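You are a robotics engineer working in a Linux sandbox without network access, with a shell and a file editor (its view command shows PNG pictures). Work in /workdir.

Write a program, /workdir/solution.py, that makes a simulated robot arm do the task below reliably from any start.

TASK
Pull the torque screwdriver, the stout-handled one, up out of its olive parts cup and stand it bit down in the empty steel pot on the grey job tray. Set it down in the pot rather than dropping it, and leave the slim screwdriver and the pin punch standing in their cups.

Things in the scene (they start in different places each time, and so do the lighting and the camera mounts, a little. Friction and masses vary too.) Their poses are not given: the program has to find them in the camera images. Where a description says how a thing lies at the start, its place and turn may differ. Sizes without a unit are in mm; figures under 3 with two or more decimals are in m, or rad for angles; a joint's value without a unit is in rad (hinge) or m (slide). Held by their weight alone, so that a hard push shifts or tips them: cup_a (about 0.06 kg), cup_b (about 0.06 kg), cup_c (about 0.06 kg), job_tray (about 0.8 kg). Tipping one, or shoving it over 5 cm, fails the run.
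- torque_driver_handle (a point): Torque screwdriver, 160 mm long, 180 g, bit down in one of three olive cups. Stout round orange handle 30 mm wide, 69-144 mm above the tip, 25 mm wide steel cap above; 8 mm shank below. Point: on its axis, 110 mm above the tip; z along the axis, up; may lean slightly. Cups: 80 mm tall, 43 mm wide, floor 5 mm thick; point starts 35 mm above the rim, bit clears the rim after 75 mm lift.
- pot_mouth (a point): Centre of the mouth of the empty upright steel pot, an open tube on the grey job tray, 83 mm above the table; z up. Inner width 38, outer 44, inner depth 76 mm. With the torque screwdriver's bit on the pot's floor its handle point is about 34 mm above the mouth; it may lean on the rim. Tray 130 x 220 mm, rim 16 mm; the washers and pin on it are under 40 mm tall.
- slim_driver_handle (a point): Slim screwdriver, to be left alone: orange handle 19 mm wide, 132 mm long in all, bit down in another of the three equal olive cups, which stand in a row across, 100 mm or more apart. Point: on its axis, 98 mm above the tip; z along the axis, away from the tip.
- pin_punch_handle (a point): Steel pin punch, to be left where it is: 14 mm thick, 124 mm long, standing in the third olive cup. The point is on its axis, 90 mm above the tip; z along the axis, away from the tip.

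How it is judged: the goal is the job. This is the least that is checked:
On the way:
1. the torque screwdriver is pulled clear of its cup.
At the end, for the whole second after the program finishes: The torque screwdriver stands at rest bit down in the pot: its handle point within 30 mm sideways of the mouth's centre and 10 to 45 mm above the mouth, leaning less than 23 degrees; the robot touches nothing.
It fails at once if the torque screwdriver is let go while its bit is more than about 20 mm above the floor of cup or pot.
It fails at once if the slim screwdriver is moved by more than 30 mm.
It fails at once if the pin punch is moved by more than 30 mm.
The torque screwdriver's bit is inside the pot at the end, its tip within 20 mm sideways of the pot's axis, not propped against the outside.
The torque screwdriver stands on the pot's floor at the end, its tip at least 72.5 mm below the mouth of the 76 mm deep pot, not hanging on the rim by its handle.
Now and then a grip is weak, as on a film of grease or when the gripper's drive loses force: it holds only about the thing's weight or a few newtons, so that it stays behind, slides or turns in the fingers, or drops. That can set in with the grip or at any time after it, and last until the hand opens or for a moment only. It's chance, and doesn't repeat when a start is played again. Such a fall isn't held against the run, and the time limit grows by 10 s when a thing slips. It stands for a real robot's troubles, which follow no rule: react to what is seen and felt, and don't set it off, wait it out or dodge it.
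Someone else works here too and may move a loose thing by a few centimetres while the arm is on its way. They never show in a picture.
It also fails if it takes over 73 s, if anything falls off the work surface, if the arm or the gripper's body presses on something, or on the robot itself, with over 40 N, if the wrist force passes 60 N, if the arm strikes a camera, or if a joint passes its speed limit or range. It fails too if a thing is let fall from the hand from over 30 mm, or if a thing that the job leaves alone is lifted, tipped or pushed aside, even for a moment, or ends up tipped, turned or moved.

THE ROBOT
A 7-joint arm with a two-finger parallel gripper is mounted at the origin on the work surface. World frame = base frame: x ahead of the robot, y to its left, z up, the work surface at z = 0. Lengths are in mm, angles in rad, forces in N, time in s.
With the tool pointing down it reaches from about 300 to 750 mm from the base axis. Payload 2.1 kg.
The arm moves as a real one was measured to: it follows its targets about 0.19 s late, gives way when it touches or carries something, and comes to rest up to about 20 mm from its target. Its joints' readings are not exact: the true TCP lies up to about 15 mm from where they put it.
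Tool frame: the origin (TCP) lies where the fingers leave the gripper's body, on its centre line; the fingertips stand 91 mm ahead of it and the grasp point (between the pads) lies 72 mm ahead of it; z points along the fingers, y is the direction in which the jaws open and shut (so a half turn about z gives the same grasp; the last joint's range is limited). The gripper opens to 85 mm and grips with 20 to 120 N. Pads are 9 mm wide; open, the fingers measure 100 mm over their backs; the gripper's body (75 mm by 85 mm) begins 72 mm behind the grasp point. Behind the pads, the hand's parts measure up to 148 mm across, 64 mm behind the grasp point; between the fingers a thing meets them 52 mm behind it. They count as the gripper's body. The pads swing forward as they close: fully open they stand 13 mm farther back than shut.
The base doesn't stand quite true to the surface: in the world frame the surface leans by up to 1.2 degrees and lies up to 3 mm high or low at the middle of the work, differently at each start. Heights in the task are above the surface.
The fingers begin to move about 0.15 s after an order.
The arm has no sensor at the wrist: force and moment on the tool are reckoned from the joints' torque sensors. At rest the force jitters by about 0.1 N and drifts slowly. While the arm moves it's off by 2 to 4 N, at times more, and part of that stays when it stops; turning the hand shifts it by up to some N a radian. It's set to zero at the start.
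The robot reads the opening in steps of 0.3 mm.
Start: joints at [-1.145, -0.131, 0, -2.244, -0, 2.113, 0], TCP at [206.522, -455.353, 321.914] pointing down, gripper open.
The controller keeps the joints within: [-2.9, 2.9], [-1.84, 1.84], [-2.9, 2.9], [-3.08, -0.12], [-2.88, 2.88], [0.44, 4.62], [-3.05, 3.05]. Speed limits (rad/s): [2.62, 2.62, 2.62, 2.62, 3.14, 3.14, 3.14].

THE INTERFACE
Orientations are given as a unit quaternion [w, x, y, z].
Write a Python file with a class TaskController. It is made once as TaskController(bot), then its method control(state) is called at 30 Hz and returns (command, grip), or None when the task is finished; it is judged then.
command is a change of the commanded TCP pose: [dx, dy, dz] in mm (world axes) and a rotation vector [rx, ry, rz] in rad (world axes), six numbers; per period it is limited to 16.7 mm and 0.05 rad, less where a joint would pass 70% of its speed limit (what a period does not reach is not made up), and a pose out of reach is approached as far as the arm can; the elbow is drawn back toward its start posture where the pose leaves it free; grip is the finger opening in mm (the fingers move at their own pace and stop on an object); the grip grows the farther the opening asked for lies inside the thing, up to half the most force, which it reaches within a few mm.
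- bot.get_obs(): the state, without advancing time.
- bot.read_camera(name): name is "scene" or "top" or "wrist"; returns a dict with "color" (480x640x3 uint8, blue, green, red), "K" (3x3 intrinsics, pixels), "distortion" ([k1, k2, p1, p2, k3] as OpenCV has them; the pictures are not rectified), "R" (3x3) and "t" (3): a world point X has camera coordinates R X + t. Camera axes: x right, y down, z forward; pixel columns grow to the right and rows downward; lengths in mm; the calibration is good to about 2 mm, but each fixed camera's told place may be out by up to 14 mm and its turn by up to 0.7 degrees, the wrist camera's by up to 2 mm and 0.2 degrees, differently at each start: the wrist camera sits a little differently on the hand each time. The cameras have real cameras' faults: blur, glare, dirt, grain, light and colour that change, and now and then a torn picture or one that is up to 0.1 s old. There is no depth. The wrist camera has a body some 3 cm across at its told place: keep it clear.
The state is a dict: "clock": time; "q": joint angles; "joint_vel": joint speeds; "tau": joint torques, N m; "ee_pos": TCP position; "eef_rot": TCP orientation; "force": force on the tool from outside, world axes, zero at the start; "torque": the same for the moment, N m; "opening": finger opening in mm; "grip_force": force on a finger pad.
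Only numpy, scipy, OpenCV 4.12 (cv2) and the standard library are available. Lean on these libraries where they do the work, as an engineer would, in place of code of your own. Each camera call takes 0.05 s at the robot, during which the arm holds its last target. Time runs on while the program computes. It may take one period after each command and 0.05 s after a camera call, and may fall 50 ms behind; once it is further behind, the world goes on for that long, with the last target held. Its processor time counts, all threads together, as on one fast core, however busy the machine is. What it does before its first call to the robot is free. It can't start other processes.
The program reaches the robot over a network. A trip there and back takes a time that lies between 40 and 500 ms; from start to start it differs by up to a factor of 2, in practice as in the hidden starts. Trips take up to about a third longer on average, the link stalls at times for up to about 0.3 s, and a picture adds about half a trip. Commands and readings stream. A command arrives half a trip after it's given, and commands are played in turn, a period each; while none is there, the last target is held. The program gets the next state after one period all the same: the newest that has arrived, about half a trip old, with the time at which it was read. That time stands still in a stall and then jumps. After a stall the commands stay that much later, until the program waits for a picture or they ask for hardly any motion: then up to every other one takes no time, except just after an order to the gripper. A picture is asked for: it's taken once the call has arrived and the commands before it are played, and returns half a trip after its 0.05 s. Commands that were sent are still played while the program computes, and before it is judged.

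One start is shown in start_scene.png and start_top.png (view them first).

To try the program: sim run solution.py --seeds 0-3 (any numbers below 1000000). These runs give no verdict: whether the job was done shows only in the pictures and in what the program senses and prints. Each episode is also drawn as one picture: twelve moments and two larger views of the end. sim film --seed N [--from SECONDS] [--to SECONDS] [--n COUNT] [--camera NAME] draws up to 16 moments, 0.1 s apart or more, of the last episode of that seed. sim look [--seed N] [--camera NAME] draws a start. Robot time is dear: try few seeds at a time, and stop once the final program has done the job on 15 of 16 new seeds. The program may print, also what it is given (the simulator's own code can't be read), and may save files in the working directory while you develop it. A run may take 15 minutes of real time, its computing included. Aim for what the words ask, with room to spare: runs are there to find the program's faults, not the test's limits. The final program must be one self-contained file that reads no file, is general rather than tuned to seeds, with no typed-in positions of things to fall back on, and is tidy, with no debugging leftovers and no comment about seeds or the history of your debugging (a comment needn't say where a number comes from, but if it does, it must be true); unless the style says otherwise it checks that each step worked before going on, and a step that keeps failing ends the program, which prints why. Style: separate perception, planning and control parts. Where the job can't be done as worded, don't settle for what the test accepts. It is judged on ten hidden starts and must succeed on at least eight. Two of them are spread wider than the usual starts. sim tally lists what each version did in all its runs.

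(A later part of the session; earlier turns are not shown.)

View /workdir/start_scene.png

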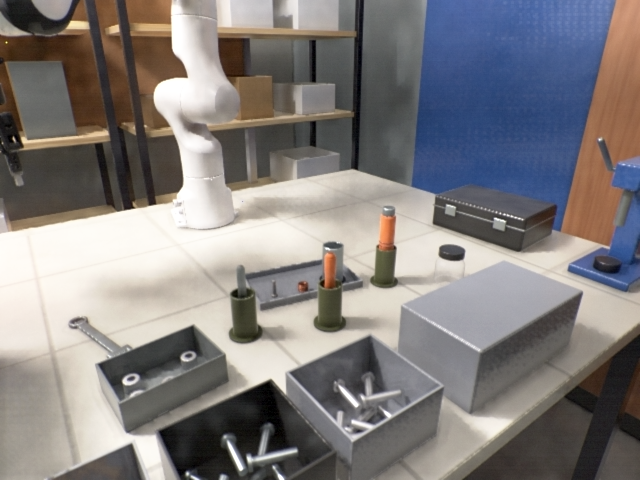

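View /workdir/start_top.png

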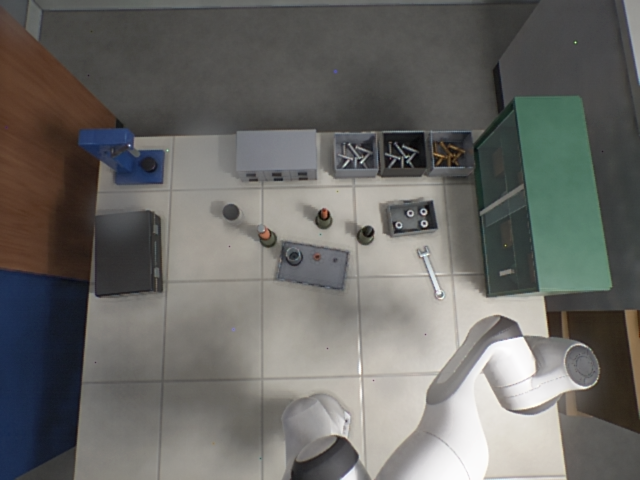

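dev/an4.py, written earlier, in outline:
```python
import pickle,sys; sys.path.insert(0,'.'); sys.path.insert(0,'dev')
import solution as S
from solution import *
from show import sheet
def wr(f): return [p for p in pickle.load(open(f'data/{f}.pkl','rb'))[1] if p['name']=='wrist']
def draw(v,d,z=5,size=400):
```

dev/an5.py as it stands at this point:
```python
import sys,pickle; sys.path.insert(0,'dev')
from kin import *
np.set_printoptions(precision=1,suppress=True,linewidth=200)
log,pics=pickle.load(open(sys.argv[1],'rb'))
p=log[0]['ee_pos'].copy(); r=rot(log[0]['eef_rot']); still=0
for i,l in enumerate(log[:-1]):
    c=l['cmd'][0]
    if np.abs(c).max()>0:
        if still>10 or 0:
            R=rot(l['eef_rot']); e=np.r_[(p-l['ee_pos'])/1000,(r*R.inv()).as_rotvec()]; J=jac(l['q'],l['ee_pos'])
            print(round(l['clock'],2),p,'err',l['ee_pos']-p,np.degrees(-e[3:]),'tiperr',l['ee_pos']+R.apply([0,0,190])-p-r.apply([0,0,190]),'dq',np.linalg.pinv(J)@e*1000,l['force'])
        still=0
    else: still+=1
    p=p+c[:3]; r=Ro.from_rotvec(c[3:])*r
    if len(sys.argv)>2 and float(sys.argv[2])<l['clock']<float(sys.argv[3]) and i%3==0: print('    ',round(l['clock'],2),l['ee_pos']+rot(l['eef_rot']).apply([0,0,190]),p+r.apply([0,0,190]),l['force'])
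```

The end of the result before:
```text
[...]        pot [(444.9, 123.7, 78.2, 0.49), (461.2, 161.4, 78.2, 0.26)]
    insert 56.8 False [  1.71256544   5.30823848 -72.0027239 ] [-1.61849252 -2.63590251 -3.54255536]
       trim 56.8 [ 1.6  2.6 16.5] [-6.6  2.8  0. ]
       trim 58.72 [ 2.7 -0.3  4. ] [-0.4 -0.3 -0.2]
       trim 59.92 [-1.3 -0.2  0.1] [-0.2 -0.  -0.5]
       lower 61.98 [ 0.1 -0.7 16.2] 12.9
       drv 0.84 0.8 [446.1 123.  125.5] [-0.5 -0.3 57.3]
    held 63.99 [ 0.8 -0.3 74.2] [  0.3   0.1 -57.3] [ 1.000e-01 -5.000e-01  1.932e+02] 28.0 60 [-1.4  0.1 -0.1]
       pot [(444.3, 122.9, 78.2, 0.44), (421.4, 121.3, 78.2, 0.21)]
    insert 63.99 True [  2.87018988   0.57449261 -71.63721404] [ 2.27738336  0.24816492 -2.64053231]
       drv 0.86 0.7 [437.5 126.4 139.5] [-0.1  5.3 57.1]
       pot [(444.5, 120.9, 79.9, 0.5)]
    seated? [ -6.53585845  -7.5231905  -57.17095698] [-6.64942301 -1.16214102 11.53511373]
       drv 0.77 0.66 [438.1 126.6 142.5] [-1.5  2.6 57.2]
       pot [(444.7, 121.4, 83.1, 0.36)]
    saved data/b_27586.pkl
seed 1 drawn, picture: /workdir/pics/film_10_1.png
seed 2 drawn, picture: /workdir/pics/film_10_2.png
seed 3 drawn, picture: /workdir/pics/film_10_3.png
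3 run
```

```bash
cd /workdir; cat > dev/an8.py <<'E'
import sys; sys.path.insert(0,'dev')
from an4 import *
out=[]
for a in sys.argv[1:]:
  f,sel=a.split(':'); P=wr(f)
  for i in map(int,sel.split(',')):
    p=P[i]; v=View(p); st=p['st']; hand=Pose(st['ee_pos'],Rotation.from_quat(np.roll(st['eef_rot'],-1)))
    d=find_held(v,Driver(GRASP_POINT,-UP).moved(hand),hand) if st['opening']<40 else find_standing(v,np.r_[st['ee_pos'][:2],125],60)
    if d is None: print(a,i,'none'); continue
    print(f,i,st['clock'],d.grip,d.axis*57.3,round(fit_driver(v,d)[1],2),groups(v,d)); out.append(draw(v,d,4))
sheet(out,'pics/a.png',5)
E
python3 dev/an8.py b_30476:5,6,7,8,9 b_27586:0,1,2,3,4,5,6,9,10,11 2>&1 | grep -v -i -e warn -e nanmed;  python3 dev/an5.py data/b_30476.pkl 24.5 29 | grep '^    '
```

View /workdir/pics/a.png

View /workdir/pics/film_10_2.png

```text
b_30476 5 23.5 [566.73 -24.32 149.14] [ 0.22  0.09 57.3 ] 0.9 [ 0.07 -0.11 -0.04 -0.95 -0.01 -0.02]
b_30476 6 28.7333 [568.37 -24.53 129.51] [-0.41 -0.05 57.3 ] 0.9 [-0.07 -0.18  0.06 -0.64  0.01 -0.09]
b_30476 7 33.15 [556.84 -28.88 146.4 ] [-5.05 -2.45 57.02] 0.78 [ 0.01 -0.05  0.43  0.19 -0.11 -0.05]
b_30476 8 35.7083 [557.74 -28.78 143.48] [-4.5  -0.9  57.12] 0.73 [-0.22 -0.05  0.05 -0.54  0.01  0.12]
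b_30476 9 38.375 [558.54 -26.32 130.3 ] [-8.   -2.19 56.7 ] 0.84 [-0.39  0.03  0.03  0.22  0.24  0.12]
b_27586 0 5.725 [585.32 -97.72 118.93] [ 0.08  1.19 57.29] 0.86 [-0.23  0.48  0.64 -0.14  0.21 -0.01]
b_27586 1 8.8833 [583.63 -95.87 118.31] [ 0.08  1.06 57.29] 0.84 [-0.37  0.49  0.38 -0.21  0.23 -0.01]
b_27586 2 11.8667 [581.3  -94.2  125.84] [-1.15  0.88 57.28] 0.8 [ 0.01  0.05 -0.11 -0.2   0.   -0.07]
b_27586 3 19.9083 [591.04 -90.1  241.73] [ 2.02  1.15 57.25] 0.66 [ 0.01 -0.16  0.07 -0.02 -1.04  0.07]
b_27586 4 23.875 [445.46 119.38 244.18] [-1.23 -2.83 57.22] 0.71 [-0.27  0.42  0.06 -0.53 -0.09  0.01]
b_27586 5 27.85 [443.52 121.4  146.23] [ 0.8  -1.15 57.28] 0.71 [-0.17  0.18  0.1  -0.74  0.28  0.54]
b_27586 6 33.4917 [444.69 119.9  139.81] [ 1.96 -0.24 57.27] 0.59 [-0.08 -0.42 -0.07 -0.17 -0.82 -0.24]
b_27586 9 45.9083 [440.87 111.06 135.56] [ 0.71 -7.68 56.78] 0.65 [ 0.08  0.07  0.43 -0.73  0.99 -0.01]
b_27586 10 48.8333 [443.44 112.86 114.62] [-1.08 -5.51 57.02] 0.81 [-0.27  0.58  0.13  0.01  0.05  0.03]
b_27586 11 52.1667 [439.49 113.69 125.36] [-3.39 -6.57 56.82] 0.81 [-0.6   0.52  0.32  0.59  0.25  0.05]
     24.58 [567.5 -25.2  27.1] [573.9 -22.3  30. ] [ 1.5  4.6 -0.6]
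     24.66 [567.5 -25.2  26.9] [573.9 -22.3  30. ] [ 1.5  4.5 -0.6]
     24.68 [567.4 -25.2  26.8] [573.9 -22.3  30. ] [ 1.5  4.6 -0.5]
     24.77 [567.5 -25.2  26.8] [573.3 -22.3  29.4] [ 1.6  4.5 -0.2]
     24.95 [567.5 -25.2  26.8] [571.4 -22.2  27.3] [ 1.4  4.6 -0.3]
     25.05 [567.5 -25.2  26.8] [571.4 -22.2  24.7] [ 1.4  4.5 -0.4]
     25.18 [567.5 -25.1  26.8] [571.4 -22.2  21.2] [ 1.5  4.6 -0.4]
     25.23 [567.5 -25.1  26.8] [571.4 -22.2  17.2] [ 1.4  4.5 -0.4]
     25.32 [567.5 -25.1  26.8] [571.4 -22.2  12.9] [ 1.7  4.5 -0.4]
     25.47 [567.5 -25.1  26.8] [571.4 -22.2   8.5] [ 1.4  4.6 -0.3]
     25.55 [567.6 -25.1  26.6] [571.4 -22.2   4.3] [ 1.6  4.5 -0.6]
     25.62 [567.7 -25.1  25.9] [571.4 -22.2   0.7] [ 1.7  4.3 -0.3]
     25.73 [567.6 -25.1  24. ] [571.4 -22.2  -2.3] [ 2.5  4.7 -0.2]
     25.87 [567.4 -25.1  19.3] [571.3 -22.2  -4.2] [ 1.7  4.9 -0.8]
     25.98 [567.2 -25.2  15.3] [571.3 -22.2  -4.9] [ 2.7  4.2 -1. ]
     26.01 [567.2 -25.2  14. ] [571.3 -22.2  -4.9] [ 2.5  3.8 -0.7]
     26.11 [567.3 -25.2   9.9] [571.3 -22.2  -4.9] [ 2.   3.  -1.5]
     26.27 [568.9 -25.3   8.7] [571.3 -22.2  -4.9] [-0.   4.1  4.2]
     26.38 [569.1 -25.3   8.6] [571.3 -22.2  -4.9] [-0.7  4.1  6.7]
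     26.48 [569.3 -25.3   8.5] [571.3 -22.2  -4.9] [-0.6  4.1  7.1]
     26.57 [569.7 -25.3   8.5] [571.3 -22.2  -4.9] [-1.1  3.8  8.2]
     26.68 [569.7 -25.3   8.5] [571.3 -22.2  -4.9] [-1.   3.8  8.3]
     26.76 [569.7 -25.3   8.5] [571.3 -22.2  -4.9] [-1.1  3.8  8.1]
     26.8 [569.7 -25.3   8.5] [571.3 -22.2  -4.9] [-1.2  3.7  8.3]
     26.88 [569.7 -25.3   8.5] [569.1 -22.5  -0.4] [-1.1  3.8  8.3]
     27.03 [569.7 -25.3   8.5] [566.  -23.1  10. ] [-1.1  3.8  8.2]
     27.17 [569.7 -25.3   8.5] [565.4 -23.6  14.8] [-1.   3.7  8.3]
     27.27 [569.7 -25.3   8.5] [565.4 -23.6  14.8] [-0.9  3.8  8.1]
     27.38 [569.7 -25.3   8.5] [565.4 -23.6  14.8] [-1.1  3.7  8.1]
     27.48 [569.7 -25.3   8.5] [565.4 -23.6  14.8] [-1.   3.9  8.3]
     27.57 [569.7 -25.3   8.5] [565.4 -23.6  14.8] [-1.3  3.7  7.7]
     27.62 [569.8 -25.3   8.6] [565.4 -23.6  14.8] [-0.9  3.7  6.4]
     27.73 [569.5 -25.3   8.7] [565.4 -23.6  14.8] [0.6 3.8 1.5]
     27.87 [569.4 -25.3   8.8] [565.4 -23.6  14.8] [0.8 3.9 0.8]
     27.98 [569.3 -25.3   8.8] [565.4 -23.6  14.8] [0.8 3.9 1. ]
     28.02 [569.4 -25.2   8.8] [565.4 -23.6  14.8] [0.9 3.9 0.9]
     28.98 [569.4 -25.3   8.8] [565.4 -23.6  14.8] [1.1 3.8 1. ]
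```

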